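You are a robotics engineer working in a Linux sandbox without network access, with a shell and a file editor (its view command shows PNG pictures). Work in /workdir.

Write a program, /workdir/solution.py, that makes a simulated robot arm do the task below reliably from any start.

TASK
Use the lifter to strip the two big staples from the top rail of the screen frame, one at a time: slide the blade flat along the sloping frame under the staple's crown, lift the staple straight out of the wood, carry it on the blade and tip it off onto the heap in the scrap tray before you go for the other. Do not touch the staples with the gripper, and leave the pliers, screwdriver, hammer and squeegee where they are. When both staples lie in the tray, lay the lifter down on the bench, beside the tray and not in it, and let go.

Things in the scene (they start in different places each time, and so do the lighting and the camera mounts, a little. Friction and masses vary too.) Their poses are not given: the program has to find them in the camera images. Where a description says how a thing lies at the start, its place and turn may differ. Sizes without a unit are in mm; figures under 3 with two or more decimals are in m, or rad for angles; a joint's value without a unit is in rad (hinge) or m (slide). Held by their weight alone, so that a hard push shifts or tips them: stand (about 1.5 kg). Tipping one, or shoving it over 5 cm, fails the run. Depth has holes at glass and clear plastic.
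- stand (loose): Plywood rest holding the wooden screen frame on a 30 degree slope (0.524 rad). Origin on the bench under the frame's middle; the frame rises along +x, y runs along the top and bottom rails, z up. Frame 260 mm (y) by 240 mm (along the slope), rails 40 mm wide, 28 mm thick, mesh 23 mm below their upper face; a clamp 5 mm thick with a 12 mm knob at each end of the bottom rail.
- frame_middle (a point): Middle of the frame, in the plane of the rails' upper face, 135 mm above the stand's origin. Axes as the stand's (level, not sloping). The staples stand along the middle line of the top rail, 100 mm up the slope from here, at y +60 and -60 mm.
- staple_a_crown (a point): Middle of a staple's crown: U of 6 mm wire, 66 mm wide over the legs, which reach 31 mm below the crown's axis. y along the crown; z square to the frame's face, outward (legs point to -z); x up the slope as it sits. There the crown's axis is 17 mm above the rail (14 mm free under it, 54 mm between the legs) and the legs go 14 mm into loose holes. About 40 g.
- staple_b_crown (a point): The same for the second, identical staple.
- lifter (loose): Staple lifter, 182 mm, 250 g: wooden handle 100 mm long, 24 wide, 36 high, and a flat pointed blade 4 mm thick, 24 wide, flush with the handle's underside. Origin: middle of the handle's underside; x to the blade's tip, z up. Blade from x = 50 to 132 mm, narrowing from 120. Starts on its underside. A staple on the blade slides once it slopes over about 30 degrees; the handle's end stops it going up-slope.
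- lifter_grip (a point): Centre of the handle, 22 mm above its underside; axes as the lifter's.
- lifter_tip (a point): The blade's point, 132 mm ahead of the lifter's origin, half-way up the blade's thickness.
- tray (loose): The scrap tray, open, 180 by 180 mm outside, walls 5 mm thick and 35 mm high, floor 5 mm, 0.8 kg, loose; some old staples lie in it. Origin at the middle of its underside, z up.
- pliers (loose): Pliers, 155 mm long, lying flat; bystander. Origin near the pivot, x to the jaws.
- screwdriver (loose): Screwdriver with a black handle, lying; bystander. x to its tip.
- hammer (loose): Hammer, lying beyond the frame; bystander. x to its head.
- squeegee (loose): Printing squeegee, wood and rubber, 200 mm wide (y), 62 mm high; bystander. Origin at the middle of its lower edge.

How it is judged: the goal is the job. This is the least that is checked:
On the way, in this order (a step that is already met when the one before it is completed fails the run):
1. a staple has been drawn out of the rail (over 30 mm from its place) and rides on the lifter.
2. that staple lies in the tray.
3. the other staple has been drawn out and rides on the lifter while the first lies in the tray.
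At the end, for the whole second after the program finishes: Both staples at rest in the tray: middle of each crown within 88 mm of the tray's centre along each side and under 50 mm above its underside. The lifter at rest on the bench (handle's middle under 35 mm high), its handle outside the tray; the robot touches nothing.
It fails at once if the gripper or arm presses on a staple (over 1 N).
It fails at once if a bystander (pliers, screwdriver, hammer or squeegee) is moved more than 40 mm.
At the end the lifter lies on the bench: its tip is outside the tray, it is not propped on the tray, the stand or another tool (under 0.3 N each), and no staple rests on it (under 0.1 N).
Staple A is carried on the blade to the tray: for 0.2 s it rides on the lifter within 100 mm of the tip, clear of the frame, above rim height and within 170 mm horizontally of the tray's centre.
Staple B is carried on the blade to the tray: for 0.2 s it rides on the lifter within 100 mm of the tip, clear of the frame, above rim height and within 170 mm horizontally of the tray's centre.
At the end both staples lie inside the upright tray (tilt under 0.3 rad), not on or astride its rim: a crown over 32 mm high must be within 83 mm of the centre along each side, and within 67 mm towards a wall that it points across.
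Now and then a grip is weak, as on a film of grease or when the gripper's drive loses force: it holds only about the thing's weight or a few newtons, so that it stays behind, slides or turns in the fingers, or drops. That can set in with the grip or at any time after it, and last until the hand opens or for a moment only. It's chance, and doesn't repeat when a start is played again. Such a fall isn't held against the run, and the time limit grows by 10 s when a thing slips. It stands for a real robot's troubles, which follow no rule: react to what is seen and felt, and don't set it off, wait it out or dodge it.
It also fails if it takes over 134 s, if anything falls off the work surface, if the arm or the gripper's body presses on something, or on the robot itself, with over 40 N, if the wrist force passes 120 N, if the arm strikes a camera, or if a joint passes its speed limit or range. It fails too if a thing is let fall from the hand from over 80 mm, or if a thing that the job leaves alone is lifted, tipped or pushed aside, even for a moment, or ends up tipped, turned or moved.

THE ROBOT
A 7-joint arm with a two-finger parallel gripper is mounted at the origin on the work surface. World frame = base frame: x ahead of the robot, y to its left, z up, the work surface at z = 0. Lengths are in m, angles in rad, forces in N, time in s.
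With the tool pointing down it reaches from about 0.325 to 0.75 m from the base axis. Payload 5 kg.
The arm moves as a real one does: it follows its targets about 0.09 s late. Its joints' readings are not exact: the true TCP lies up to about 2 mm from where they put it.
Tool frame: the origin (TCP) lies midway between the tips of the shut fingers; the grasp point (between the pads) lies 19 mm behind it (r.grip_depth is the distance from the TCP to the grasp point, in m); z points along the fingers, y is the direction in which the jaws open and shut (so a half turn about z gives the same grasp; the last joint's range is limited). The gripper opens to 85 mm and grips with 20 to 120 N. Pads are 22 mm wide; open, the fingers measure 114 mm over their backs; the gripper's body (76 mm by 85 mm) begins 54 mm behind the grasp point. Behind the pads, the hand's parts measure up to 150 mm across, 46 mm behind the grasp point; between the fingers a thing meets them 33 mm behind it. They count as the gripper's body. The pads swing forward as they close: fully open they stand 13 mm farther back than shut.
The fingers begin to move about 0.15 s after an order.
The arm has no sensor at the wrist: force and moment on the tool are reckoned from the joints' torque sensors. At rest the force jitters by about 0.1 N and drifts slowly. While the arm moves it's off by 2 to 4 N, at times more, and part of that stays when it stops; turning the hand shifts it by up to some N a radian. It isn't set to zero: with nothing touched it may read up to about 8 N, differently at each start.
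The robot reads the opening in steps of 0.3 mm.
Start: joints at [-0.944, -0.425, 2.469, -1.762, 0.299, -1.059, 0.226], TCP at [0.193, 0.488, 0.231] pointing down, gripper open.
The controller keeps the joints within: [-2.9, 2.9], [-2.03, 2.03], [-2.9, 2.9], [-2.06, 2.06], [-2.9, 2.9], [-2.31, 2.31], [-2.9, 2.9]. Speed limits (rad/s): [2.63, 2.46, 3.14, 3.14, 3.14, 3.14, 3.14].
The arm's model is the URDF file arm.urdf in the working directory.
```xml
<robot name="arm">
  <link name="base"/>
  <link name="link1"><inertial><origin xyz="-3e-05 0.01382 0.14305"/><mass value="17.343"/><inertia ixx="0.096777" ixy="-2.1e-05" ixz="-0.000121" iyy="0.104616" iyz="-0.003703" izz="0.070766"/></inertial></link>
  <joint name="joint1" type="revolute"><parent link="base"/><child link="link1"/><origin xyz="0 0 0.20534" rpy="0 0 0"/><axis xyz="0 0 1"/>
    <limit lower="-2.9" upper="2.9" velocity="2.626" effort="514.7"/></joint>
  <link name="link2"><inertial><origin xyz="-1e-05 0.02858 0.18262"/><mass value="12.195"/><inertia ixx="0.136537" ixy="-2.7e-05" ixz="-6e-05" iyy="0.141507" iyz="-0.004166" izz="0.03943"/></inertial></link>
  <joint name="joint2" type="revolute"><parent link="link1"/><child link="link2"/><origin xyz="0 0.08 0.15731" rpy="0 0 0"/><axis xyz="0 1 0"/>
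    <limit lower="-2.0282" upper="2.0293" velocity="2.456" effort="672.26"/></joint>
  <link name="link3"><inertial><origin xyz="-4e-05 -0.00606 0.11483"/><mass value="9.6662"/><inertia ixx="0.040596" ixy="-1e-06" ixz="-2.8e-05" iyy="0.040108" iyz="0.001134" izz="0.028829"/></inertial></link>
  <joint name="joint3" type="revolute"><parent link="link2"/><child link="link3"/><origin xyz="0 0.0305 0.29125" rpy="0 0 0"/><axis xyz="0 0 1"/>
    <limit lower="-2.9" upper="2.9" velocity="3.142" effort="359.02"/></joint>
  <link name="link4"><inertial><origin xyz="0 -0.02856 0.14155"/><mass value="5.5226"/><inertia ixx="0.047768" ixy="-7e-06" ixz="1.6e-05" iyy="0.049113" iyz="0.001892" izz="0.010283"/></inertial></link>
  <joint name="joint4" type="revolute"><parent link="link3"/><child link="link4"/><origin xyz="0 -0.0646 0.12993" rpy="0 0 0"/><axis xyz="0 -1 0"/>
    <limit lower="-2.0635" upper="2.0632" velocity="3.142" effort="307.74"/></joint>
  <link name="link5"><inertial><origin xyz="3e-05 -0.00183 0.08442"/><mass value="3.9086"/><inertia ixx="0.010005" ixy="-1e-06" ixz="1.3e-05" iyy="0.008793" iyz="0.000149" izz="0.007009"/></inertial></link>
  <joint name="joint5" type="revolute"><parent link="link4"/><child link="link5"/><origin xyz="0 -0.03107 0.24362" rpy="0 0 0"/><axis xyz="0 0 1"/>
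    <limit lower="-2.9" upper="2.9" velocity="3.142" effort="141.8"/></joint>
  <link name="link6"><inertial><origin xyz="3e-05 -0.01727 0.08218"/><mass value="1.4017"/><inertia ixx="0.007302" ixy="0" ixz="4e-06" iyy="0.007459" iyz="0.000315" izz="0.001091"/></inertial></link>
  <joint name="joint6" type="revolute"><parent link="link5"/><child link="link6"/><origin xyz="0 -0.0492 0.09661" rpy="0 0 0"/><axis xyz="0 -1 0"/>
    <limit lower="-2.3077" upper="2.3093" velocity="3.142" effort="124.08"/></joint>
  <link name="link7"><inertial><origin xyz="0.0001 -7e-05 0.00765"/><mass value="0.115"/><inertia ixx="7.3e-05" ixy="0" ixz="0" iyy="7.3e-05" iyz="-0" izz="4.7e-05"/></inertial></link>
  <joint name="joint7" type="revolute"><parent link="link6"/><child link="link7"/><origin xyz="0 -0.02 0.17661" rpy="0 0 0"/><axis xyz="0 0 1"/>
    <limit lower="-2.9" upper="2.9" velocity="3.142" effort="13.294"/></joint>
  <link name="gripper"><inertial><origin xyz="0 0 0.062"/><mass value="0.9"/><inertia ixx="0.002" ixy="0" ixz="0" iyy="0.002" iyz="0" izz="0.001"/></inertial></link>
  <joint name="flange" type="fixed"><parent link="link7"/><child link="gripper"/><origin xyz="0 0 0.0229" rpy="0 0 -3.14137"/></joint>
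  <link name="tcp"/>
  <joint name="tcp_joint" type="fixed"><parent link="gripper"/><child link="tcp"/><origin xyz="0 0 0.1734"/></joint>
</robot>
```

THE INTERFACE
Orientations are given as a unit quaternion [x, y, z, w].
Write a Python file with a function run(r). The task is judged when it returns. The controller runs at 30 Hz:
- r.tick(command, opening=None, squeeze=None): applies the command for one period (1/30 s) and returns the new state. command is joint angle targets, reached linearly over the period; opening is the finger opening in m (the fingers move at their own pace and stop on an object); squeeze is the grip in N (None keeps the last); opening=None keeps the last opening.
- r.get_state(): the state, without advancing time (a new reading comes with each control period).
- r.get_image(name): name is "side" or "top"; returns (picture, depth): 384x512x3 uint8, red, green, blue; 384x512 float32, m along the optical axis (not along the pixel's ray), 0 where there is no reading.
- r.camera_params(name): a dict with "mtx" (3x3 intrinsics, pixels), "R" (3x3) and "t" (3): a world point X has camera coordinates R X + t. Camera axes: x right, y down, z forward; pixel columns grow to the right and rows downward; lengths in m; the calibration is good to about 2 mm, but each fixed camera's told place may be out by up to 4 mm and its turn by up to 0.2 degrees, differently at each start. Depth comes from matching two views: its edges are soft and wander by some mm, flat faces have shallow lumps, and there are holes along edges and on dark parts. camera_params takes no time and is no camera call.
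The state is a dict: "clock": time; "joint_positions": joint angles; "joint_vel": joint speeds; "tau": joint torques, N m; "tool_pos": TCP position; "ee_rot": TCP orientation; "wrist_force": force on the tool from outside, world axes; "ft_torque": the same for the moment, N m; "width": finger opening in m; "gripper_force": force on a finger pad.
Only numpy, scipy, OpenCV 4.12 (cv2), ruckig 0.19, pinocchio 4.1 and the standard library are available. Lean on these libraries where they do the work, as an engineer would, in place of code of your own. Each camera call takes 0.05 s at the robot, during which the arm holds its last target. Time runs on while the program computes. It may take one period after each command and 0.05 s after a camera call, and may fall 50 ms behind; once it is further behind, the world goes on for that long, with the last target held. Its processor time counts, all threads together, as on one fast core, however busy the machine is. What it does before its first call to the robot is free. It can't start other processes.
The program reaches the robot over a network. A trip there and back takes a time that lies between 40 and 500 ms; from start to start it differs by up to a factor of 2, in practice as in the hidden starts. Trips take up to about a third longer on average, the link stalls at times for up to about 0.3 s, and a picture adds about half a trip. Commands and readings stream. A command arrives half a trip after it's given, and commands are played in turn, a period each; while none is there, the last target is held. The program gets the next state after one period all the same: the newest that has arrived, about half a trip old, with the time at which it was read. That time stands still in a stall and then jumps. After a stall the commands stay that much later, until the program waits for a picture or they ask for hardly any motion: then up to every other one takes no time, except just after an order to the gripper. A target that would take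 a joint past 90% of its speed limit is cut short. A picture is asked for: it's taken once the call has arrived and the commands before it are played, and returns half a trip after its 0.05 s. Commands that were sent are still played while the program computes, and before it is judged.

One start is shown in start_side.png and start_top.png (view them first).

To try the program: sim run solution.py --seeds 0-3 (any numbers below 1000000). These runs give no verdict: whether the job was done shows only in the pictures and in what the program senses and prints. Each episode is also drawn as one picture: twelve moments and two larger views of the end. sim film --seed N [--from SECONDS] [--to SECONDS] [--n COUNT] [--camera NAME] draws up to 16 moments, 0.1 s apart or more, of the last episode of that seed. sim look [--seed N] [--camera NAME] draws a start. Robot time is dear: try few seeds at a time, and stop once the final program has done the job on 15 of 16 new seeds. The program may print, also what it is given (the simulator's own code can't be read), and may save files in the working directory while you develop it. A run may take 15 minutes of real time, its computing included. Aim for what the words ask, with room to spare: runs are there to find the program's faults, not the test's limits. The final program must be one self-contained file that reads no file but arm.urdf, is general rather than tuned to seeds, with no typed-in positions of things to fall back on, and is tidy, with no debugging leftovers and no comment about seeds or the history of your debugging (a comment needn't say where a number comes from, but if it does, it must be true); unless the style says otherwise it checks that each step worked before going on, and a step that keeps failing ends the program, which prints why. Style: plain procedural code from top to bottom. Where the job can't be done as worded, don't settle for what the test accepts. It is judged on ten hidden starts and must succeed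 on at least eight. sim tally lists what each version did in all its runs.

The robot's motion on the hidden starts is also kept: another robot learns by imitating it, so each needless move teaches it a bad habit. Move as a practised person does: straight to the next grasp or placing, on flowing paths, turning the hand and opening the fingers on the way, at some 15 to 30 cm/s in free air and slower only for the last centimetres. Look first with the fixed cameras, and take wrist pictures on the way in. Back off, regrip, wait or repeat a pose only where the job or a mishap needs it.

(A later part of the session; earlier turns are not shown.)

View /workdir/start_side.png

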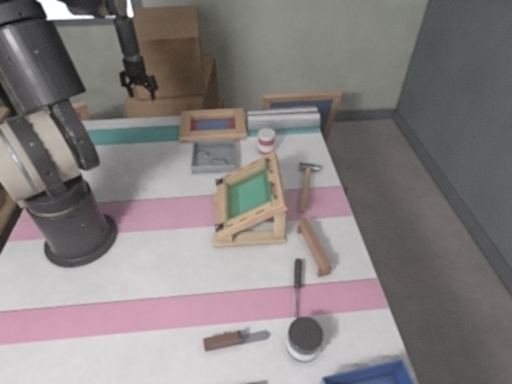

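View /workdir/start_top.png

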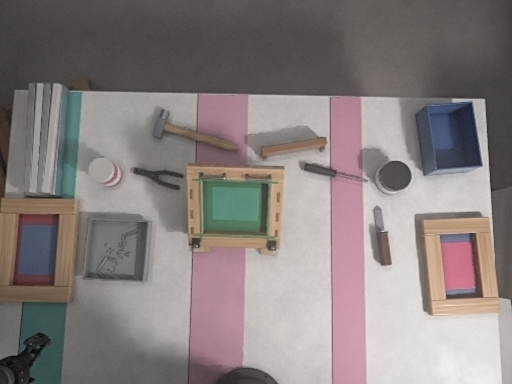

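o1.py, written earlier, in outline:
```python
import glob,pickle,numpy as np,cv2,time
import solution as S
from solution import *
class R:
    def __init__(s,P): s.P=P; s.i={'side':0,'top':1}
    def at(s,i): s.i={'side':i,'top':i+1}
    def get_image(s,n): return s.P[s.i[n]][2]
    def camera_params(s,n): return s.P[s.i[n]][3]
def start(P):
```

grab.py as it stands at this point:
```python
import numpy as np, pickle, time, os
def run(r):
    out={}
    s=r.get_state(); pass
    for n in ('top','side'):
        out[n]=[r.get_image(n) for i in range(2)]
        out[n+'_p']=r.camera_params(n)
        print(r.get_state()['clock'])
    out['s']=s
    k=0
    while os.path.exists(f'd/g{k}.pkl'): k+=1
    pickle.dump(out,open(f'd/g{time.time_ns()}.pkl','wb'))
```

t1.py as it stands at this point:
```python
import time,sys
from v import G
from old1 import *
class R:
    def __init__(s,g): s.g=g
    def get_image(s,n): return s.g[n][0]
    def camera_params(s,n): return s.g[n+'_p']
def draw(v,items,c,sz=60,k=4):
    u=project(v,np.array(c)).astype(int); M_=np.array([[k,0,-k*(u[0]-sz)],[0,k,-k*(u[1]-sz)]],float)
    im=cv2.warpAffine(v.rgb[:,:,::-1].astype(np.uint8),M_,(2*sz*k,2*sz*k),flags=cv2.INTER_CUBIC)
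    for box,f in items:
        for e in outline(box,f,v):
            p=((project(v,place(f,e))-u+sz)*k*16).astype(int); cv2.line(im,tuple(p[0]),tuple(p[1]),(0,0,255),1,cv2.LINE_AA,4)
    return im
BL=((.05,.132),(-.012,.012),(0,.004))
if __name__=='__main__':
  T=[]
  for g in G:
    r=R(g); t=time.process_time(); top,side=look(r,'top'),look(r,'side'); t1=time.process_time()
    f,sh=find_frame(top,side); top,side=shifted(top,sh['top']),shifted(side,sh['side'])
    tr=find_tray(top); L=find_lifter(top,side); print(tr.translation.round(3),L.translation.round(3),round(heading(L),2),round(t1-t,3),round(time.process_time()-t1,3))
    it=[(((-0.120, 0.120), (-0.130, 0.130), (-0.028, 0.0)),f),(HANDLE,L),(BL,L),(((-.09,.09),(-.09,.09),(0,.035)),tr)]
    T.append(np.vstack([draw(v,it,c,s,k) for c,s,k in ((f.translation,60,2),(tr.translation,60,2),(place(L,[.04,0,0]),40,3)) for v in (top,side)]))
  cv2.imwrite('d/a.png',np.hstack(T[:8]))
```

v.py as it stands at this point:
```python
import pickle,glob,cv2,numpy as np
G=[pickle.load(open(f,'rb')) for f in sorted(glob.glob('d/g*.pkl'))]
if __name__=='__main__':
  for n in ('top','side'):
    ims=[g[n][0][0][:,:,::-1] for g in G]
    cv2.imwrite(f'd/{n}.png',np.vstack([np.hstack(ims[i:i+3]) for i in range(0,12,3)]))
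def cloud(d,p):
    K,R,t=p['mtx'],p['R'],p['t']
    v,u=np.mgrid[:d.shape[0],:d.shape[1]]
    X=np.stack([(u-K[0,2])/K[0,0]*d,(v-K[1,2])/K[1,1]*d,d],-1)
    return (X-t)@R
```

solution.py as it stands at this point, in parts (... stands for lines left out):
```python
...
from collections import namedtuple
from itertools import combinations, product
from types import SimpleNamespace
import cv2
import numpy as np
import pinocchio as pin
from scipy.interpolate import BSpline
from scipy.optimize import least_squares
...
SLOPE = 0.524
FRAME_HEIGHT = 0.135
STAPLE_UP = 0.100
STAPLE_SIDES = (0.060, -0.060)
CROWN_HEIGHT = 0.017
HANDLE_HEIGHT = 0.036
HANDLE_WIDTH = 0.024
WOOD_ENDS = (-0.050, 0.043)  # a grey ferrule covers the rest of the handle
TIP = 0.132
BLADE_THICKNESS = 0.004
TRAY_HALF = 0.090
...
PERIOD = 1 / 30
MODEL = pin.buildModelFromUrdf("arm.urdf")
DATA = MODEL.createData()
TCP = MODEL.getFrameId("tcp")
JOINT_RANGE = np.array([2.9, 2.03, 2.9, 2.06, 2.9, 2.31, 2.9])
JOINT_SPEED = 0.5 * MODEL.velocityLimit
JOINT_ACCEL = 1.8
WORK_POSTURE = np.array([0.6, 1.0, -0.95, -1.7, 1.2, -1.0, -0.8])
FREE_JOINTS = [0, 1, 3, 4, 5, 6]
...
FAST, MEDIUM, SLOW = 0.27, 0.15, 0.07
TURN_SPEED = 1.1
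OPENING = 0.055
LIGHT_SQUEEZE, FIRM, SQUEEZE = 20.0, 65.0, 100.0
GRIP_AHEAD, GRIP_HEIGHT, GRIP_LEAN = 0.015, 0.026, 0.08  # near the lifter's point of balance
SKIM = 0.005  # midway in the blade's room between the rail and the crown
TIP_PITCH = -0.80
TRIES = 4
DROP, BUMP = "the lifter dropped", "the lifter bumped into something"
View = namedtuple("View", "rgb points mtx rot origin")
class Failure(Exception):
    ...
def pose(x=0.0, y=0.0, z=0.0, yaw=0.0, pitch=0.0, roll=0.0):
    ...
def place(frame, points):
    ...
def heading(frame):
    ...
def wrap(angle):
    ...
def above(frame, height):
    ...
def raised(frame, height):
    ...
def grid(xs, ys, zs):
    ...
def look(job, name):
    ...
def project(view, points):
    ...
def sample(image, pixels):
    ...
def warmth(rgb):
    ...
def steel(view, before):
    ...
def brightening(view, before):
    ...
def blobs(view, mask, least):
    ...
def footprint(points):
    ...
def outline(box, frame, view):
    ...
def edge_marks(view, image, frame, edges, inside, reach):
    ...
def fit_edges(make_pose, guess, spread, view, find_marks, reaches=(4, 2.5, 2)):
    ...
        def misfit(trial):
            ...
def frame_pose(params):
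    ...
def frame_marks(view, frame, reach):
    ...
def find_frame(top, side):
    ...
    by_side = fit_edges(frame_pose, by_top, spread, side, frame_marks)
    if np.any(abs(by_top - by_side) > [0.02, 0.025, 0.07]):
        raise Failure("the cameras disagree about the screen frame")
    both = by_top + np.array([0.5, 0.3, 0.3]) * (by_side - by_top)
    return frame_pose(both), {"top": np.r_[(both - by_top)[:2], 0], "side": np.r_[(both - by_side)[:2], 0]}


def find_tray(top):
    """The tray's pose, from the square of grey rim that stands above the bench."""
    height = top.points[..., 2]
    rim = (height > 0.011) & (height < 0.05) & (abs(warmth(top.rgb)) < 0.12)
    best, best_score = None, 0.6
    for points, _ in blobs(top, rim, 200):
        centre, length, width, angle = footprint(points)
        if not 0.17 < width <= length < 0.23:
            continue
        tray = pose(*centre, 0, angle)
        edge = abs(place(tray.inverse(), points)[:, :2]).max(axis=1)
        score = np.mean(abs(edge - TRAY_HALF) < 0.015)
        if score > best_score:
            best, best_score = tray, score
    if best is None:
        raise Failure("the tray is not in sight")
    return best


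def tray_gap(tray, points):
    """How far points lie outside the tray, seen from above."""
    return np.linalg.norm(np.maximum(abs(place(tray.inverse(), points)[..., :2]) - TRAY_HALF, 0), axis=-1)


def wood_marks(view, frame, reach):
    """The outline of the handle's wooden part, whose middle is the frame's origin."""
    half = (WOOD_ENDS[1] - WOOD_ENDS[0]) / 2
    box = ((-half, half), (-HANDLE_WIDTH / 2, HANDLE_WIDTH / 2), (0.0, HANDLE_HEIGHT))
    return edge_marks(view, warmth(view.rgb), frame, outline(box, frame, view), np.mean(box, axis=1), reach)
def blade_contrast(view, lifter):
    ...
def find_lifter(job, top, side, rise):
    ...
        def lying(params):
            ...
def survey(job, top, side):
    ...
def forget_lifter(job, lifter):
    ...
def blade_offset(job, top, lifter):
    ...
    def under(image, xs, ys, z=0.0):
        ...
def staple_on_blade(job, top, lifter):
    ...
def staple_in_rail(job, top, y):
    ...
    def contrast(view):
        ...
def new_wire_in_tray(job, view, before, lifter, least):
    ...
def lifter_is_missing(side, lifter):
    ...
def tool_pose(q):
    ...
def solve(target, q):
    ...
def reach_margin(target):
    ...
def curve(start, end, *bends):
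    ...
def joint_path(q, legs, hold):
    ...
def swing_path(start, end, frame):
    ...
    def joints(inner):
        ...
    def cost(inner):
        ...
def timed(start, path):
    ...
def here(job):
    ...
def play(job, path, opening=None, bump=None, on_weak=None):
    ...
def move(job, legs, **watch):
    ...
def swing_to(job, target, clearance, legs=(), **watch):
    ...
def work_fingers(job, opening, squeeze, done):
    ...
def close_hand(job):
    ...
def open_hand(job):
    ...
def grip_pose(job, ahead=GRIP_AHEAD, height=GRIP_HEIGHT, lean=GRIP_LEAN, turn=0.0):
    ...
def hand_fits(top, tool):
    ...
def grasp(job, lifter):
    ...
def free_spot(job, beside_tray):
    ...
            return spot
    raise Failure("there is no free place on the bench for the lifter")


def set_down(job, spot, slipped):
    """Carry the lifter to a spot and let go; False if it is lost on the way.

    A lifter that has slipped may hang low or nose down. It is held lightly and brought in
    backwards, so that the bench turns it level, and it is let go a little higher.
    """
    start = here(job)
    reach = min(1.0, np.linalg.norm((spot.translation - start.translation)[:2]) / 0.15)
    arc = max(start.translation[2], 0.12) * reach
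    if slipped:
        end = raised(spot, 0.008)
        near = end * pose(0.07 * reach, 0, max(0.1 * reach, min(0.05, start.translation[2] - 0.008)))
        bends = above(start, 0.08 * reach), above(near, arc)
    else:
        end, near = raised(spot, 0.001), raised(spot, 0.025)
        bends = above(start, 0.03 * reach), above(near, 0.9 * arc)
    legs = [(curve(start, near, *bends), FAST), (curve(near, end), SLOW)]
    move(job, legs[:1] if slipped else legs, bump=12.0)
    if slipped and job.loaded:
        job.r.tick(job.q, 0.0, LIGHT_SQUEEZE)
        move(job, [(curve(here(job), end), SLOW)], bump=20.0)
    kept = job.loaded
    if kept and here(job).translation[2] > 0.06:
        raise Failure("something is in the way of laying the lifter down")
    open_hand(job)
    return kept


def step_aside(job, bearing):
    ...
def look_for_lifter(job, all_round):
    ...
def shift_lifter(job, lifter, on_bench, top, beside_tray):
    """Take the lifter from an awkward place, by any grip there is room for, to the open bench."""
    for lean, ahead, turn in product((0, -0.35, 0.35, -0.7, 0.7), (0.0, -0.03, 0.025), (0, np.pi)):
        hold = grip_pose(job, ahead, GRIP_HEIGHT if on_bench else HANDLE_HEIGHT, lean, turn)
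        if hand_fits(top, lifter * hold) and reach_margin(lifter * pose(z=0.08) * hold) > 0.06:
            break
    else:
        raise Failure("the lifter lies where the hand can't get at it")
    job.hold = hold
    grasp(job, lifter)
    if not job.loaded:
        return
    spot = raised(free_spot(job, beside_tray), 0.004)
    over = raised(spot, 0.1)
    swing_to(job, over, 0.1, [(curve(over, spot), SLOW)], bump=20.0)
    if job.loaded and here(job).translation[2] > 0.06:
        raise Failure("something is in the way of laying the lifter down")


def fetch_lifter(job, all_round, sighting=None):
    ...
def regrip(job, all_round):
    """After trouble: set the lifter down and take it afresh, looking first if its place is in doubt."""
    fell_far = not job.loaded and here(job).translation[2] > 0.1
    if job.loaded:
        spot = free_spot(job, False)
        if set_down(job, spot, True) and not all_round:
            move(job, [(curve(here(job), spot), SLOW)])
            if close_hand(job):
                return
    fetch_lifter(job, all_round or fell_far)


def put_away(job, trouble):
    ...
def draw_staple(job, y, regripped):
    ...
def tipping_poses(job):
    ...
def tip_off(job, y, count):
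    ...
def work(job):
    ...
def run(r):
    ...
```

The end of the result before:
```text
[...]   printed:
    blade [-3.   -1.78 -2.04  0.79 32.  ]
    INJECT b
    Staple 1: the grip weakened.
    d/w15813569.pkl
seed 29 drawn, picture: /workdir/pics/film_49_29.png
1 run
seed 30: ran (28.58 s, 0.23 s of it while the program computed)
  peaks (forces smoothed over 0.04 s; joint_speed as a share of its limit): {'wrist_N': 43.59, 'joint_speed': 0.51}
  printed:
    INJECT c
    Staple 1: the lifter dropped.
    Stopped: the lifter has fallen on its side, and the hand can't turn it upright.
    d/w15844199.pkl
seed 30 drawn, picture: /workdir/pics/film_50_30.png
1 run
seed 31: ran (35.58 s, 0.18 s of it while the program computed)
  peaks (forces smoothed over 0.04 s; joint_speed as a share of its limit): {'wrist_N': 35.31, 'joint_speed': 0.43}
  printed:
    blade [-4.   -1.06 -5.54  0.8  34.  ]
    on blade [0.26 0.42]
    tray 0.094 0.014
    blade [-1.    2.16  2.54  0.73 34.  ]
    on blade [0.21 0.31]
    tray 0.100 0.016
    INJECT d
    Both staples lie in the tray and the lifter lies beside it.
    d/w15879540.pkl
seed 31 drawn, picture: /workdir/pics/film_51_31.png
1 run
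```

```bash
cd /workdir; sim film --seed 29 --from 9 --to 17.4 --n 16; sim film --seed 30 --from 6.5 --to 28 --n 16; cat > o7.py <<'E'
from o1 import *
P=pickle.load(open('d/w15792938.pkl','rb'))['pics']
job=SimpleNamespace(r=R([P[1],P[0]]),before={},shifts={"top": np.zeros(3), "side": np.zeros(3)}); top=look(job,'top')
h=top.points[...,2]; rim=(h>.011)&(h<.05)&(abs(warmth(top.rgb))<.12)
cv2.imwrite('d/a.png',cv2.resize(np.hstack([top.rgb[:,:,::-1],np.dstack([rim*255]*3)]).astype(np.uint8),None,fx=1.8,fy=1.8))
E
python3 o7.py; ls -t pics | head -2
```

View /workdir/d/a.png

View /workdir/pics/film_49_29.png

View /workdir/pics/film_50_30.png

```text
picture: /workdir/pics/part_2_29.png
picture: /workdir/pics/part_3_30.png
part_3_30.png
part_2_29.png
```

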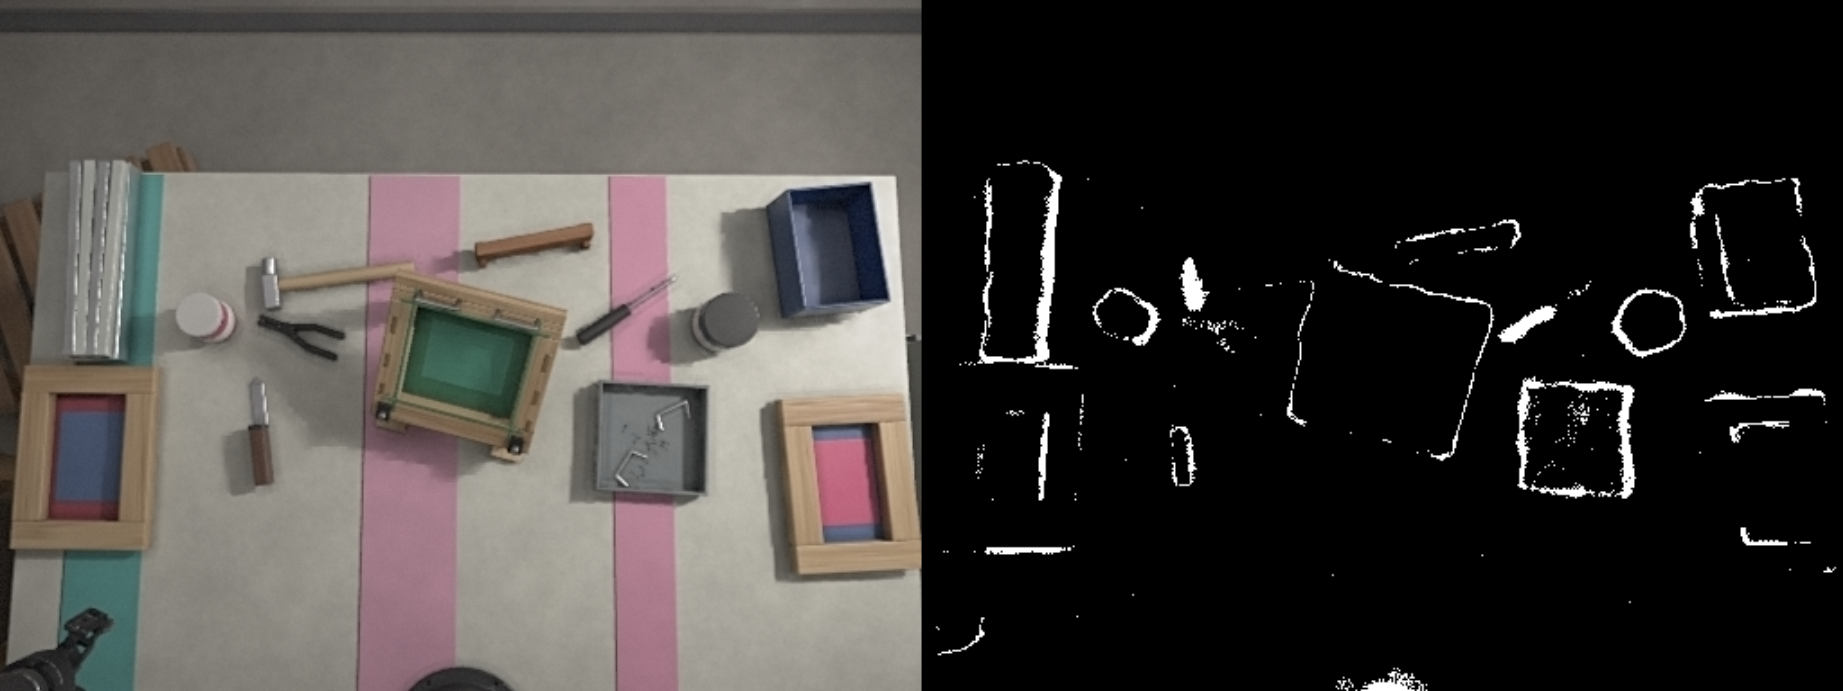

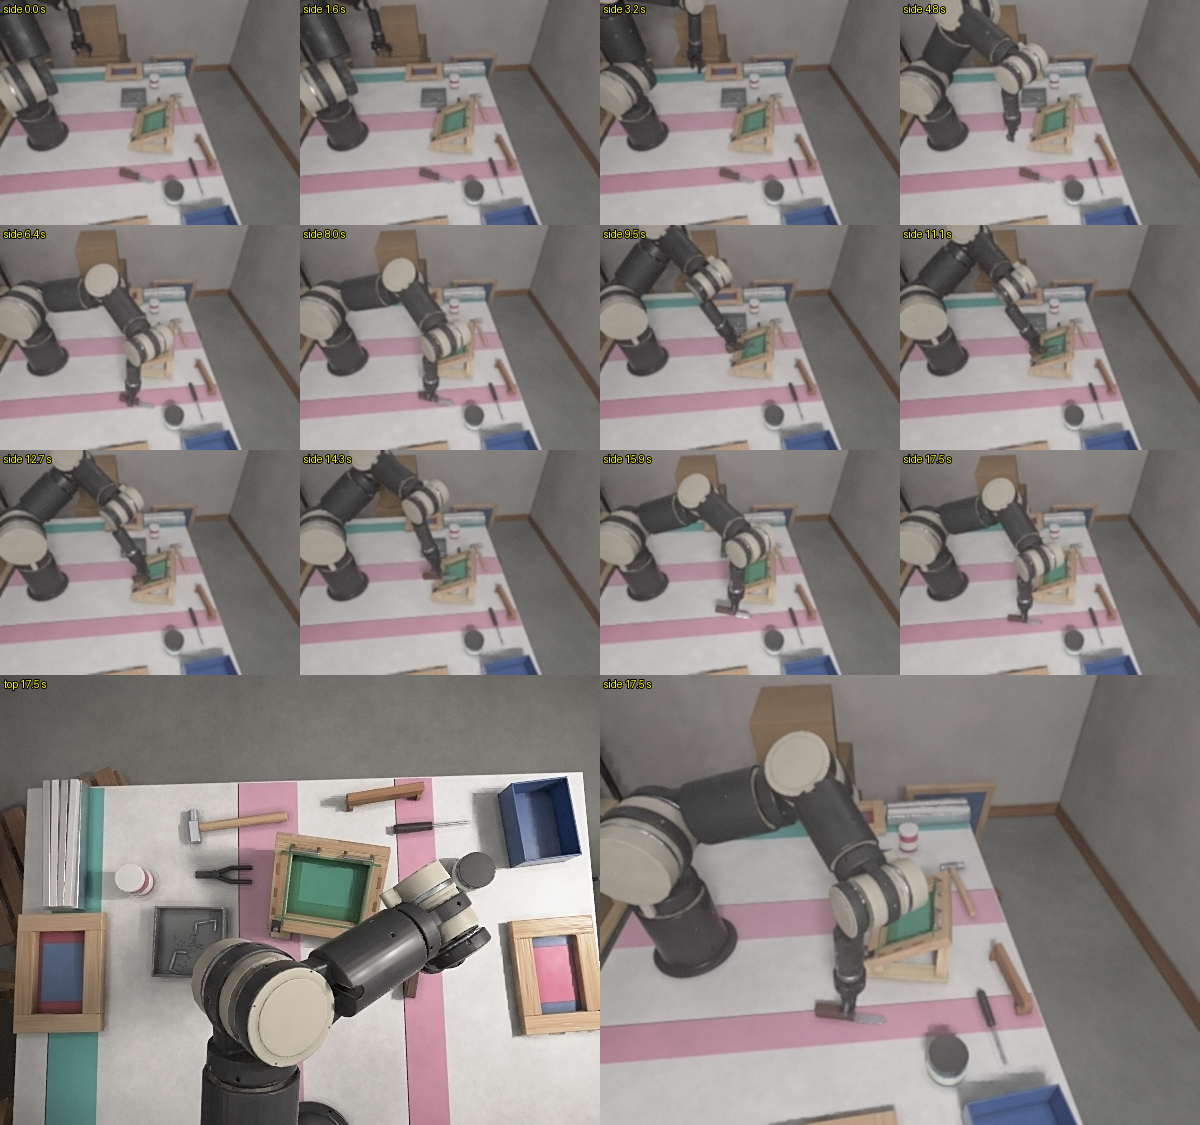

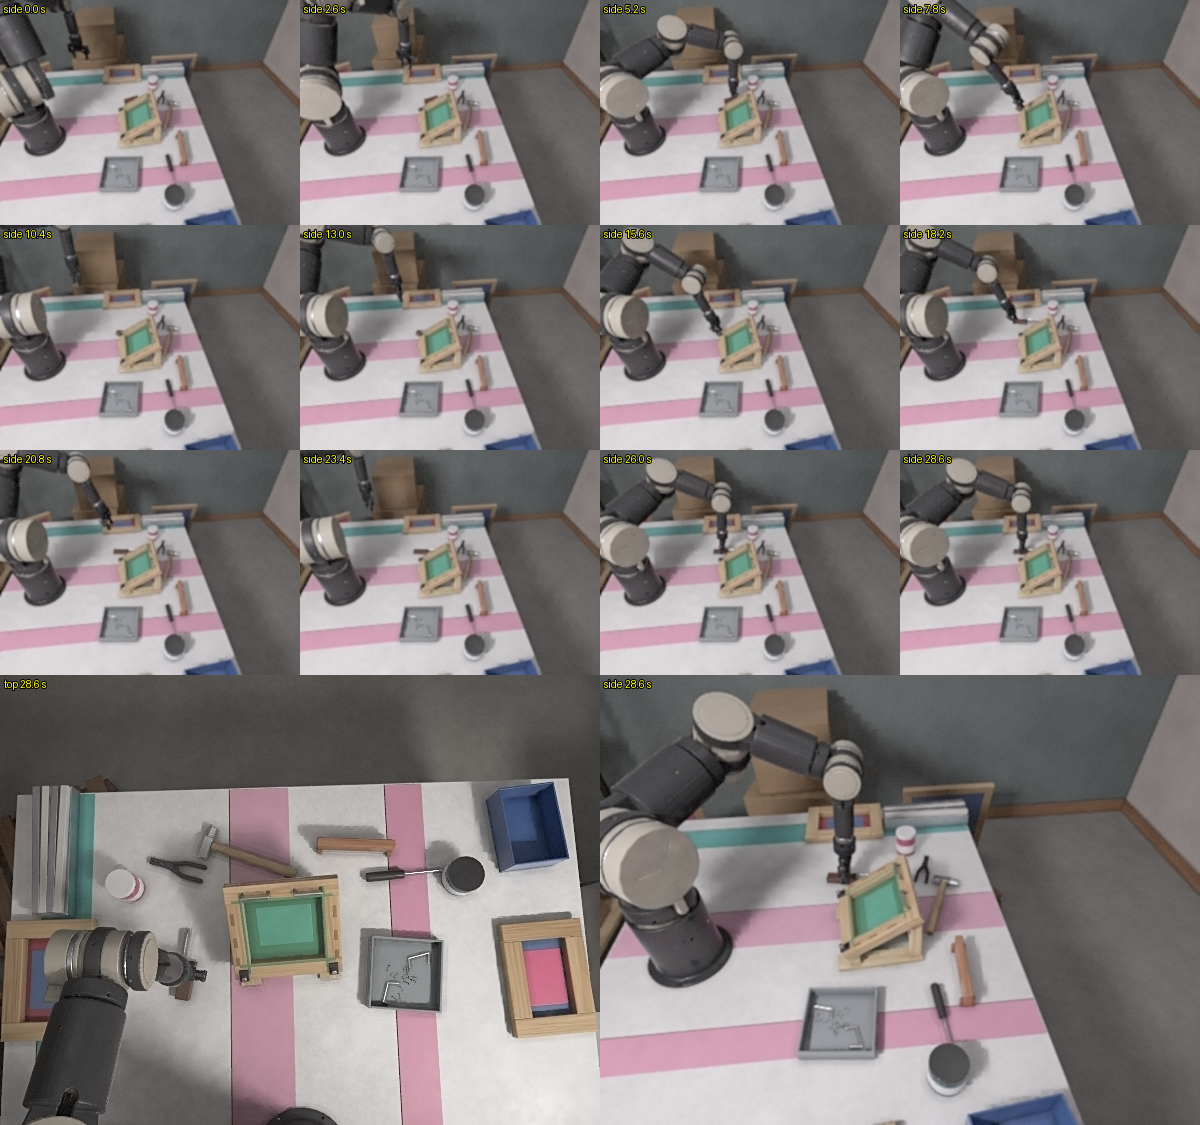

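```bash
cd /workdir; python3 - <<'E'
s=open('solution.py').read()
i=s.index('def find_tray'); j=s.index('def tray_gap')
s=s[:i]+'''def find_tray(top):
    """The tray's pose: the best fit of a square of thin, low, grey walls to a map of heights."""
    cell = 0.004
    xs, ys = np.arange(0.1, 0.9, cell), np.arange(-0.7, 0.7, cell)
    pixels = project(top, grid(xs, ys, [0.02]).reshape(len(xs), len(ys), 3))
    height = np.nan_to_num(sample(top.points[..., 2], pixels))
    walls = np.clip(height, 0, 0.025) * ((height < 0.05) & (abs(warmth(sample(top.rgb, pixels))) < 0.1))
    ticks = np.arange(-40, 41) * cell
    fits = []
    for yaw in np.arange(-np.pi / 4, np.pi / 4, 0.06):
        square = abs(place(pose(yaw=-yaw), grid(ticks, ticks, [0]))).max(axis=1).reshape(len(ticks), -1)
        gap = abs(square - (TRAY_HALF - 0.0025))
        on, beside = gap < 0.006, (gap > 0.014) & (gap < 0.026)
        response = cv2.filter2D(walls, -1, np.float32(on / on.sum() - beside / beside.sum()))
        row, col = np.unravel_index(response.argmax(), response.shape)
        fits.append((response.max(), xs[row], ys[col], yaw))
    score, x, y, yaw = max(fits)
    print('trayfit', score)
    if score < 0.007:
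        raise Failure("the tray is not in sight")
    return pose(x, y, 0, yaw)


'''+s[j:]
s=s.replace('''    A lifter that has slipped may hang low or nose down. It is held lightly and brought in
    backwards, so that the bench turns it level, and it is let go a little higher.
''','''    A lifter that has slipped may hang nose down, or low by most of the handle's height. It is held
    lightly and brought in backwards, so that the bench turns it level, and let go that much higher.
''')
s=s.replace('''        end = raised(spot, 0.008)
        near = end * pose(0.07 * reach, 0, max(0.1 * reach, min(0.05, start.translation[2] - 0.008)))
''','''        end = raised(spot, min(0.026, start.translation[2]))
        near = end * pose(0.06 * reach, 0, max(0.085 * reach, min(0.04, start.translation[2] - 0.026)))
''')
s=s.replace("here(job).translation[2] > 0.06","here(job).translation[2] > 0.065")
s=s.replace('''            move(job, [(curve(here(job), spot), SLOW)])
            if close_hand(job):''','''            if not move(job, [(curve(here(job), spot), 0.5 * SLOW)], bump=12.0) and close_hand(job):''')
open('solution.py','w').write(s)
E
sed -i 's/range(2)/range(1)/' grab.py; sim run grab.py --seeds 28,32-79 | tail -1
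cat > o8.py <<'E'
from o1 import *
from t1 import draw,BL
from v import G
import io,contextlib
T=[];rows=[]
for k,g in enumerate(G):
    b=io.StringIO(); t=time.process_time()
    try:
        with contextlib.redirect_stdout(b): job,L,on=start(gp(g))
    except Exception as e: print(k,'FAIL',repr(e)); continue
    t=time.process_time()-t
    job.r.at(0); top=look(job,'top'); side=look(job,'side')
    c=[blade_contrast(top,e)+blade_contrast(side,e) for e in (L,L*pose(-.007,yaw=np.pi))]
    rows.append([*job.frame.translation[:2],heading(job.frame),job.tray.translation[0],abs(job.tray.translation[1]),L.translation[0],abs(L.translation[1]),heading(L),float(b.getvalue().split()[1]),*c,on,hand_fits(job.before['top'],L*job.hold),t,*(job.shifts['top']-job.shifts['side'])[:2]])
    it=[(((-0.120, 0.120), (-0.130, 0.130), (-0.028, 0.0)),job.frame),(((-.05,.05),(-.012,.012),(0,.036)),L),(BL,L),(((-.09,.09),(-.09,.09),(0,.035)),job.tray)]
    T.append(np.vstack([draw(top,it,c,60,1) for c in (job.frame.translation,job.tray.translation)]+[draw(top,it,place(L,[.04,0,0]),30,2)]))
a=np.array(rows,float); print(len(a)); print(a.min(0)); print(a.max(0)); print((a[:,9]-a[:,10]).min(), a[:,-2:].mean(0),a[:,-2:].std(0))
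cv2.imwrite('d/a.png',np.vstack([np.hstack(T[i:i+16]) for i in range(0,64,16)]))
E
python3 o8.py
```

View /workdir/d/a.png

```text
49 run
0 FAIL error("OpenCV(4.12.0) /io/opencv/modules/imgproc/src/imgwarp.cpp:1713: error: (-215:Assertion failed) dst.cols < SHRT_MAX && dst.rows < SHRT_MAX && src.cols < SHRT_MAX && src.rows < SHRT_MAX in function 'remap'\n")
1 FAIL error("OpenCV(4.12.0) /io/opencv/modules/imgproc/src/imgwarp.cpp:1713: error: (-215:Assertion failed) dst.cols < SHRT_MAX && dst.rows < SHRT_MAX && src.cols < SHRT_MAX && src.rows < SHRT_MAX in function 'remap'\n")
2 FAIL error("OpenCV(4.12.0) /io/opencv/modules/imgproc/src/imgwarp.cpp:1713: error: (-215:Assertion failed) dst.cols < SHRT_MAX && dst.rows < SHRT_MAX && src.cols < SHRT_MAX && src.rows < SHRT_MAX in function 'remap'\n")
3 FAIL error("OpenCV(4.12.0) /io/opencv/modules/imgproc/src/imgwarp.cpp:1713: error: (-215:Assertion failed) dst.cols < SHRT_MAX && dst.rows < SHRT_MAX && src.cols < SHRT_MAX && src.rows < SHRT_MAX in function 'remap'\n")
4 FAIL error("OpenCV(4.12.0) /io/opencv/modules/imgproc/src/imgwarp.cpp:1713: error: (-215:Assertion failed) dst.cols < SHRT_MAX && dst.rows < SHRT_MAX && src.cols < SHRT_MAX && src.rows < SHRT_MAX in function 'remap'\n")
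5 FAIL error("OpenCV(4.12.0) /io/opencv/modules/imgproc/src/imgwarp.cpp:1713: error: (-215:Assertion failed) dst.cols < SHRT_MAX && dst.rows < SHRT_MAX && src.cols < SHRT_MAX && src.rows < SHRT_MAX in function 'remap'\n")
6 FAIL error("OpenCV(4.12.0) /io/opencv/modules/imgproc/src/imgwarp.cpp:1713: error: (-215:Assertion failed) dst.cols < SHRT_MAX && dst.rows < SHRT_MAX && src.cols < SHRT_MAX && src.rows < SHRT_MAX in function 'remap'\n")
7 FAIL error("OpenCV(4.12.0) /io/opencv/modules/imgproc/src/imgwarp.cpp:1713: error: (-215:Assertion failed) dst.cols < SHRT_MAX && dst.rows < SHRT_MAX && src.cols < SHRT_MAX && src.rows < SHRT_MAX in function 'remap'\n")
8 FAIL error("OpenCV(4.12.0) /io/opencv/modules/imgproc/src/imgwarp.cpp:1713: error: (-215:Assertion failed) dst.cols < SHRT_MAX && dst.rows < SHRT_MAX && src.cols < SHRT_MAX && src.rows < SHRT_MAX in function 'remap'\n")
9 FAIL error("OpenCV(4.12.0) /io/opencv/modules/imgproc/src/imgwarp.cpp:1713: error: (-215:Assertion failed) dst.cols < SHRT_MAX && dst.rows < SHRT_MAX && src.cols < SHRT_MAX && src.rows < SHRT_MAX in function 'remap'\n")
10 FAIL error("OpenCV(4.12.0) /io/opencv/modules/imgproc/src/imgwarp.cpp:1713: error: (-215:Assertion failed) dst.cols < SHRT_MAX && dst.rows < SHRT_MAX && src.cols < SHRT_MAX && src.rows < SHRT_MAX in function 'remap'\n")
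11 FAIL error("OpenCV(4.12.0) /io/opencv/modules/imgproc/src/imgwarp.cpp:1713: error: (-215:Assertion failed) dst.cols < SHRT_MAX && dst.rows < SHRT_MAX && src.cols < SHRT_MAX && src.rows < SHRT_MAX in function 'remap'\n")
12 FAIL error("OpenCV(4.12.0) /io/opencv/modules/imgproc/src/imgwarp.cpp:1713: error: (-215:Assertion failed) dst.cols < SHRT_MAX && dst.rows < SHRT_MAX && src.cols < SHRT_MAX && src.rows < SHRT_MAX in function 'remap'\n")
13 FAIL error("OpenCV(4.12.0) /io/opencv/modules/imgproc/src/imgwarp.cpp:1713: error: (-215:Assertion failed) dst.cols < SHRT_MAX && dst.rows < SHRT_MAX && src.cols < SHRT_MAX && src.rows < SHRT_MAX in function 'remap'\n")
14 FAIL error("OpenCV(4.12.0) /io/opencv/modules/imgproc/src/imgwarp.cpp:1713: error: (-215:Assertion failed) dst.cols < SHRT_MAX && dst.rows < SHRT_MAX && src.cols < SHRT_MAX && src.rows < SHRT_MAX in function 'remap'\n")
15 FAIL error("OpenCV(4.12.0) /io/opencv/modules/imgproc/src/imgwarp.cpp:1713: error: (-215:Assertion failed) dst.cols < SHRT_MAX && dst.rows < SHRT_MAX && src.cols < SHRT_MAX && src.rows < SHRT_MAX in function 'remap'\n")
16 FAIL error("OpenCV(4.12.0) /io/opencv/modules/imgproc/src/imgwarp.cpp:1713: error: (-215:Assertion failed) dst.cols < SHRT_MAX && dst.rows < SHRT_MAX && src.cols < SHRT_MAX && src.rows < SHRT_MAX in function 'remap'\n")
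17 FAIL error("OpenCV(4.12.0) /io/opencv/modules/imgproc/src/imgwarp.cpp:1713: error: (-215:Assertion failed) dst.cols < SHRT_MAX && dst.rows < SHRT_MAX && src.cols < SHRT_MAX && src.rows < SHRT_MAX in function 'remap'\n")
18 FAIL error("OpenCV(4.12.0) /io/opencv/modules/imgproc/src/imgwarp.cpp:1713: error: (-215:Assertion failed) dst.cols < SHRT_MAX && dst.rows < SHRT_MAX && src.cols < SHRT_MAX && src.rows < SHRT_MAX in function 'remap'\n")
19 FAIL error("OpenCV(4.12.0) /io/opencv/modules/imgproc/src/imgwarp.cpp:1713: error: (-215:Assertion failed) dst.cols < SHRT_MAX && dst.rows < SHRT_MAX && src.cols < SHRT_MAX && src.rows < SHRT_MAX in function 'remap'\n")
20 FAIL error("OpenCV(4.12.0) /io/opencv/modules/imgproc/src/imgwarp.cpp:1713: error: (-215:Assertion failed) dst.cols < SHRT_MAX && dst.rows < SHRT_MAX && src.cols < SHRT_MAX && src.rows < SHRT_MAX in function 'remap'\n")
21 FAIL error("OpenCV(4.12.0) /io/opencv/modules/imgproc/src/imgwarp.cpp:1713: error: (-215:Assertion failed) dst.cols < SHRT_MAX && dst.rows < SHRT_MAX && src.cols < SHRT_MAX && src.rows < SHRT_MAX in function 'remap'\n")
22 FAIL error("OpenCV(4.12.0) /io/opencv/modules/imgproc/src/imgwarp.cpp:1713: error: (-215:Assertion failed) dst.cols < SHRT_MAX && dst.rows < SHRT_MAX && src.cols < SHRT_MAX && src.rows < SHRT_MAX in function 'remap'\n")
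23 FAIL error("OpenCV(4.12.0) /io/opencv/modules/imgproc/src/imgwarp.cpp:1713: error: (-215:Assertion failed) dst.cols < SHRT_MAX && dst.rows < SHRT_MAX && src.cols < SHRT_MAX && src.rows < SHRT_MAX in function 'remap'\n")
24 FAIL error("OpenCV(4.12.0) /io/opencv/modules/imgproc/src/imgwarp.cpp:1713: error: (-215:Assertion failed) dst.cols < SHRT_MAX && dst.rows < SHRT_MAX && src.cols < SHRT_MAX && src.rows < SHRT_MAX in function 'remap'\n")
25 FAIL error("OpenCV(4.12.0) /io/opencv/modules/imgproc/src/imgwarp.cpp:1713: error: (-215:Assertion failed) dst.cols < SHRT_MAX && dst.rows < SHRT_MAX && src.cols < SHRT_MAX && src.rows < SHRT_MAX in function 'remap'\n")
26 FAIL error("OpenCV(4.12.0) /io/opencv/modules/imgproc/src/imgwarp.cpp:1713: error: (-215:Assertion failed) dst.cols < SHRT_MAX && dst.rows < SHRT_MAX && src.cols < SHRT_MAX && src.rows < SHRT_MAX in function 'remap'\n")
27 FAIL error("OpenCV(4.12.0) /io/opencv/modules/imgproc/src/imgwarp.cpp:1713: error: (-215:Assertion failed) dst.cols < SHRT_MAX && dst.rows < SHRT_MAX && src.cols < SHRT_MAX && src.rows < SHRT_MAX in function 'remap'\n")
28 FAIL error("OpenCV(4.12.0) /io/opencv/modules/imgproc/src/imgwarp.cpp:1713: error: (-215:Assertion failed) dst.cols < SHRT_MAX && dst.rows < SHRT_MAX && src.cols < SHRT_MAX && src.rows < SHRT_MAX in function 'remap'\n")
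29 FAIL error("OpenCV(4.12.0) /io/opencv/modules/imgproc/src/imgwarp.cpp:1713: error: (-215:Assertion failed) dst.cols < SHRT_MAX && dst.rows < SHRT_MAX && src.cols < SHRT_MAX && src.rows < SHRT_MAX in function 'remap'\n")
30 FAIL error("OpenCV(4.12.0) /io/opencv/modules/imgproc/src/imgwarp.cpp:1713: error: (-215:Assertion failed) dst.cols < SHRT_MAX && dst.rows < SHRT_MAX && src.cols < SHRT_MAX && src.rows < SHRT_MAX in function 'remap'\n")
31 FAIL error("OpenCV(4.12.0) /io/opencv/modules/imgproc/src/imgwarp.cpp:1713: error: (-215:Assertion failed) dst.cols < SHRT_MAX && dst.rows < SHRT_MAX && src.cols < SHRT_MAX && src.rows < SHRT_MAX in function 'remap'\n")
32 FAIL error("OpenCV(4.12.0) /io/opencv/modules/imgproc/src/imgwarp.cpp:1713: error: (-215:Assertion failed) dst.cols < SHRT_MAX && dst.rows < SHRT_MAX && src.cols < SHRT_MAX && src.rows < SHRT_MAX in function 'remap'\n")
33 FAIL error("OpenCV(4.12.0) /io/opencv/modules/imgproc/src/imgwarp.cpp:1713: error: (-215:Assertion failed) dst.cols < SHRT_MAX && dst.rows < SHRT_MAX && src.cols < SHRT_MAX && src.rows < SHRT_MAX in function 'remap'\n")
34 FAIL error("OpenCV(4.12.0) /io/opencv/modules/imgproc/src/imgwarp.cpp:1713: error: (-215:Assertion failed) dst.cols < SHRT_MAX && dst.rows < SHRT_MAX && src.cols < SHRT_MAX && src.rows < SHRT_MAX in function 'remap'\n")
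35 FAIL error("OpenCV(4.12.0) /io/opencv/modules/imgproc/src/imgwarp.cpp:1713: error: (-215:Assertion failed) dst.cols < SHRT_MAX && dst.rows < SHRT_MAX && src.cols < SHRT_MAX && src.rows < SHRT_MAX in function 'remap'\n")
36 FAIL error("OpenCV(4.12.0) /io/opencv/modules/imgproc/src/imgwarp.cpp:1713: error: (-215:Assertion failed) dst.cols < SHRT_MAX && dst.rows < SHRT_MAX && src.cols < SHRT_MAX && src.rows < SHRT_MAX in function 'remap'\n")
37 FAIL error("OpenCV(4.12.0) /io/opencv/modules/imgproc/src/imgwarp.cpp:1713: error: (-215:Assertion failed) dst.cols < SHRT_MAX && dst.rows < SHRT_MAX && src.cols < SHRT_MAX && src.rows < SHRT_MAX in function 'remap'\n")
38 FAIL error("OpenCV(4.12.0) /io/opencv/modules/imgproc/src/imgwarp.cpp:1713: error: (-215:Assertion failed) dst.cols < SHRT_MAX && dst.rows < SHRT_MAX && src.cols < SHRT_MAX && src.rows < SHRT_MAX in function 'remap'\n")
39 FAIL error("OpenCV(4.12.0) /io/opencv/modules/imgproc/src/imgwarp.cpp:1713: error: (-215:Assertion failed) dst.cols < SHRT_MAX && dst.rows < SHRT_MAX && src.cols < SHRT_MAX && src.rows < SHRT_MAX in function 'remap'\n")
40 FAIL error("OpenCV(4.12.0) /io/opencv/modules/imgproc/src/imgwarp.cpp:1713: error: (-215:Assertion failed) dst.cols < SHRT_MAX && dst.rows < SHRT_MAX && src.cols < SHRT_MAX && src.rows < SHRT_MAX in function 'remap'\n")
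41 FAIL error("OpenCV(4.12.0) /io/opencv/modules/imgproc/src/imgwarp.cpp:1713: error: (-215:Assertion failed) dst.cols < SHRT_MAX && dst.rows < SHRT_MAX && src.cols < SHRT_MAX && src.rows < SHRT_MAX in function 'remap'\n")
42 FAIL error("OpenCV(4.12.0) /io/opencv/modules/imgproc/src/imgwarp.cpp:1713: error: (-215:Assertion failed) dst.cols < SHRT_MAX && dst.rows < SHRT_MAX && src.cols < SHRT_MAX && src.rows < SHRT_MAX in function 'remap'\n")
43 FAIL error("OpenCV(4.12.0) /io/opencv/modules/imgproc/src/imgwarp.cpp:1713: error: (-215:Assertion failed) dst.cols < SHRT_MAX && dst.rows < SHRT_MAX && src.cols < SHRT_MAX && src.rows < SHRT_MAX in function 'remap'\n")
44 FAIL error("OpenCV(4.12.0) /io/opencv/modules/imgproc/src/imgwarp.cpp:1713: error: (-215:Assertion failed) dst.cols < SHRT_MAX && dst.rows < SHRT_MAX && src.cols < SHRT_MAX && src.rows < SHRT_MAX in function 'remap'\n")
45 FAIL error("OpenCV(4.12.0) /io/opencv/modules/imgproc/src/imgwarp.cpp:1713: error: (-215:Assertion failed) dst.cols < SHRT_MAX && dst.rows < SHRT_MAX && src.cols < SHRT_MAX && src.rows < SHRT_MAX in function 'remap'\n")
46 FAIL error("OpenCV(4.12.0) /io/opencv/modules/imgproc/src/imgwarp.cpp:1713: error: (-215:Assertion failed) dst.cols < SHRT_MAX && dst.rows < SHRT_MAX && src.cols < SHRT_MAX && src.rows < SHRT_MAX in function 'remap'\n")
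47 FAIL error("OpenCV(4.12.0) /io/opencv/modules/imgproc/src/imgwarp.cpp:1713: error: (-215:Assertion failed) dst.cols < SHRT_MAX && dst.rows < SHRT_MAX && src.cols < SHRT_MAX && src.rows < SHRT_MAX in function 'remap'\n")
48 FAIL error("OpenCV(4.12.0) /io/opencv/modules/imgproc/src/imgwarp.cpp:1713: error: (-215:Assertion failed) dst.cols < SHRT_MAX && dst.rows < SHRT_MAX && src.cols < SHRT_MAX && src.rows < SHRT_MAX in function 'remap'\n")
49 FAIL error("OpenCV(4.12.0) /io/opencv/modules/imgproc/src/imgwarp.cpp:1713: error: (-215:Assertion failed) dst.cols < SHRT_MAX && dst.rows < SHRT_MAX && src.cols < SHRT_MAX && src.rows < SHRT_MAX in function 'remap'\n")
50 FAIL error("OpenCV(4.12.0) /io/opencv/modules/imgproc/src/imgwarp.cpp:1713: error: (-215:Assertion failed) dst.cols < SHRT_MAX && dst.rows < SHRT_MAX && src.cols < SHRT_MAX && src.rows < SHRT_MAX in function 'remap'\n")
51 FAIL error("OpenCV(4.12.0) /io/opencv/modules/imgproc/src/imgwarp.cpp:1713: error: (-215:Assertion failed) dst.cols < SHRT_MAX && dst.rows < SHRT_MAX && src.cols < SHRT_MAX && src.rows < SHRT_MAX in function 'remap'\n")
52 FAIL error("OpenCV(4.12.0) /io/opencv/modules/imgproc/src/imgwarp.cpp:1713: error: (-215:Assertion failed) dst.cols < SHRT_MAX && dst.rows < SHRT_MAX && src.cols < SHRT_MAX && src.rows < SHRT_MAX in function 'remap'\n")
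53 FAIL error("OpenCV(4.12.0) /io/opencv/modules/imgproc/src/imgwarp.cpp:1713: error: (-215:Assertion failed) dst.cols < SHRT_MAX && dst.rows < SHRT_MAX && src.cols < SHRT_MAX && src.rows < SHRT_MAX in function 'remap'\n")
54 FAIL error("OpenCV(4.12.0) /io/opencv/modules/imgproc/src/imgwarp.cpp:1713: error: (-215:Assertion failed) dst.cols < SHRT_MAX && dst.rows < SHRT_MAX && src.cols < SHRT_MAX && src.rows < SHRT_MAX in function 'remap'\n")
55 FAIL error("OpenCV(4.12.0) /io/opencv/modules/imgproc/src/imgwarp.cpp:1713: error: (-215:Assertion failed) dst.cols < SHRT_MAX && dst.rows < SHRT_MAX && src.cols < SHRT_MAX && src.rows < SHRT_MAX in function 'remap'\n")
56 FAIL error("OpenCV(4.12.0) /io/opencv/modules/imgproc/src/imgwarp.cpp:1713: error: (-215:Assertion failed) dst.cols < SHRT_MAX && dst.rows < SHRT_MAX && src.cols < SHRT_MAX && src.rows < SHRT_MAX in function 'remap'\n")
57 FAIL error("OpenCV(4.12.0) /io/opencv/modules/imgproc/src/imgwarp.cpp:1713: error: (-215:Assertion failed) dst.cols < SHRT_MAX && dst.rows < SHRT_MAX && src.cols < SHRT_MAX && src.rows < SHRT_MAX in function 'remap'\n")
58 FAIL error("OpenCV(4.12.0) /io/opencv/modules/imgproc/src/imgwarp.cpp:1713: error: (-215:Assertion failed) dst.cols < SHRT_MAX && dst.rows < SHRT_MAX && src.cols < SHRT_MAX && src.rows < SHRT_MAX in function 'remap'\n")
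59 FAIL error("OpenCV(4.12.0) /io/opencv/modules/imgproc/src/imgwarp.cpp:1713: error: (-215:Assertion failed) dst.cols < SHRT_MAX && dst.rows < SHRT_MAX && src.cols < SHRT_MAX && src.rows < SHRT_MAX in function 'remap'\n")
60 FAIL error("OpenCV(4.12.0) /io/opencv/modules/imgproc/src/imgwarp.cpp:1713: error: (-215:Assertion failed) dst.cols < SHRT_MAX && dst.rows < SHRT_MAX && src.cols < SHRT_MAX && src.rows < SHRT_MAX in function 'remap'\n")
61 FAIL error("OpenCV(4.12.0) /io/opencv/modules/imgproc/src/imgwarp.cpp:1713: error: (-215:Assertion failed) dst.cols < SHRT_MAX && dst.rows < SHRT_MAX && src.cols < SHRT_MAX && src.rows < SHRT_MAX in function 'remap'\n")
62 FAIL error("OpenCV(4.12.0) /io/opencv/modules/imgproc/src/imgwarp.cpp:1713: error: (-215:Assertion failed) dst.cols < SHRT_MAX && dst.rows < SHRT_MAX && src.cols < SHRT_MAX && src.rows < SHRT_MAX in function 'remap'\n")
63 FAIL error("OpenCV(4.12.0) /io/opencv/modules/imgproc/src/imgwarp.cpp:1713: error: (-215:Assertion failed) dst.cols < SHRT_MAX && dst.rows < SHRT_MAX && src.cols < SHRT_MAX && src.rows < SHRT_MAX in function 'remap'\n")
0
Traceback (most recent call last):
  File "/workdir/o8.py", line 17, in <module>
    a=np.array(rows,float); print(len(a)); print(a.min(0)); print(a.max(0)); print((a[:,9]-a[:,10]).min(), a[:,-2:].mean(0),a[:,-2:].std(0))
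                                                 ~~~~~^^^
ValueError: zero-size array to reduction operation minimum which has no identity
```

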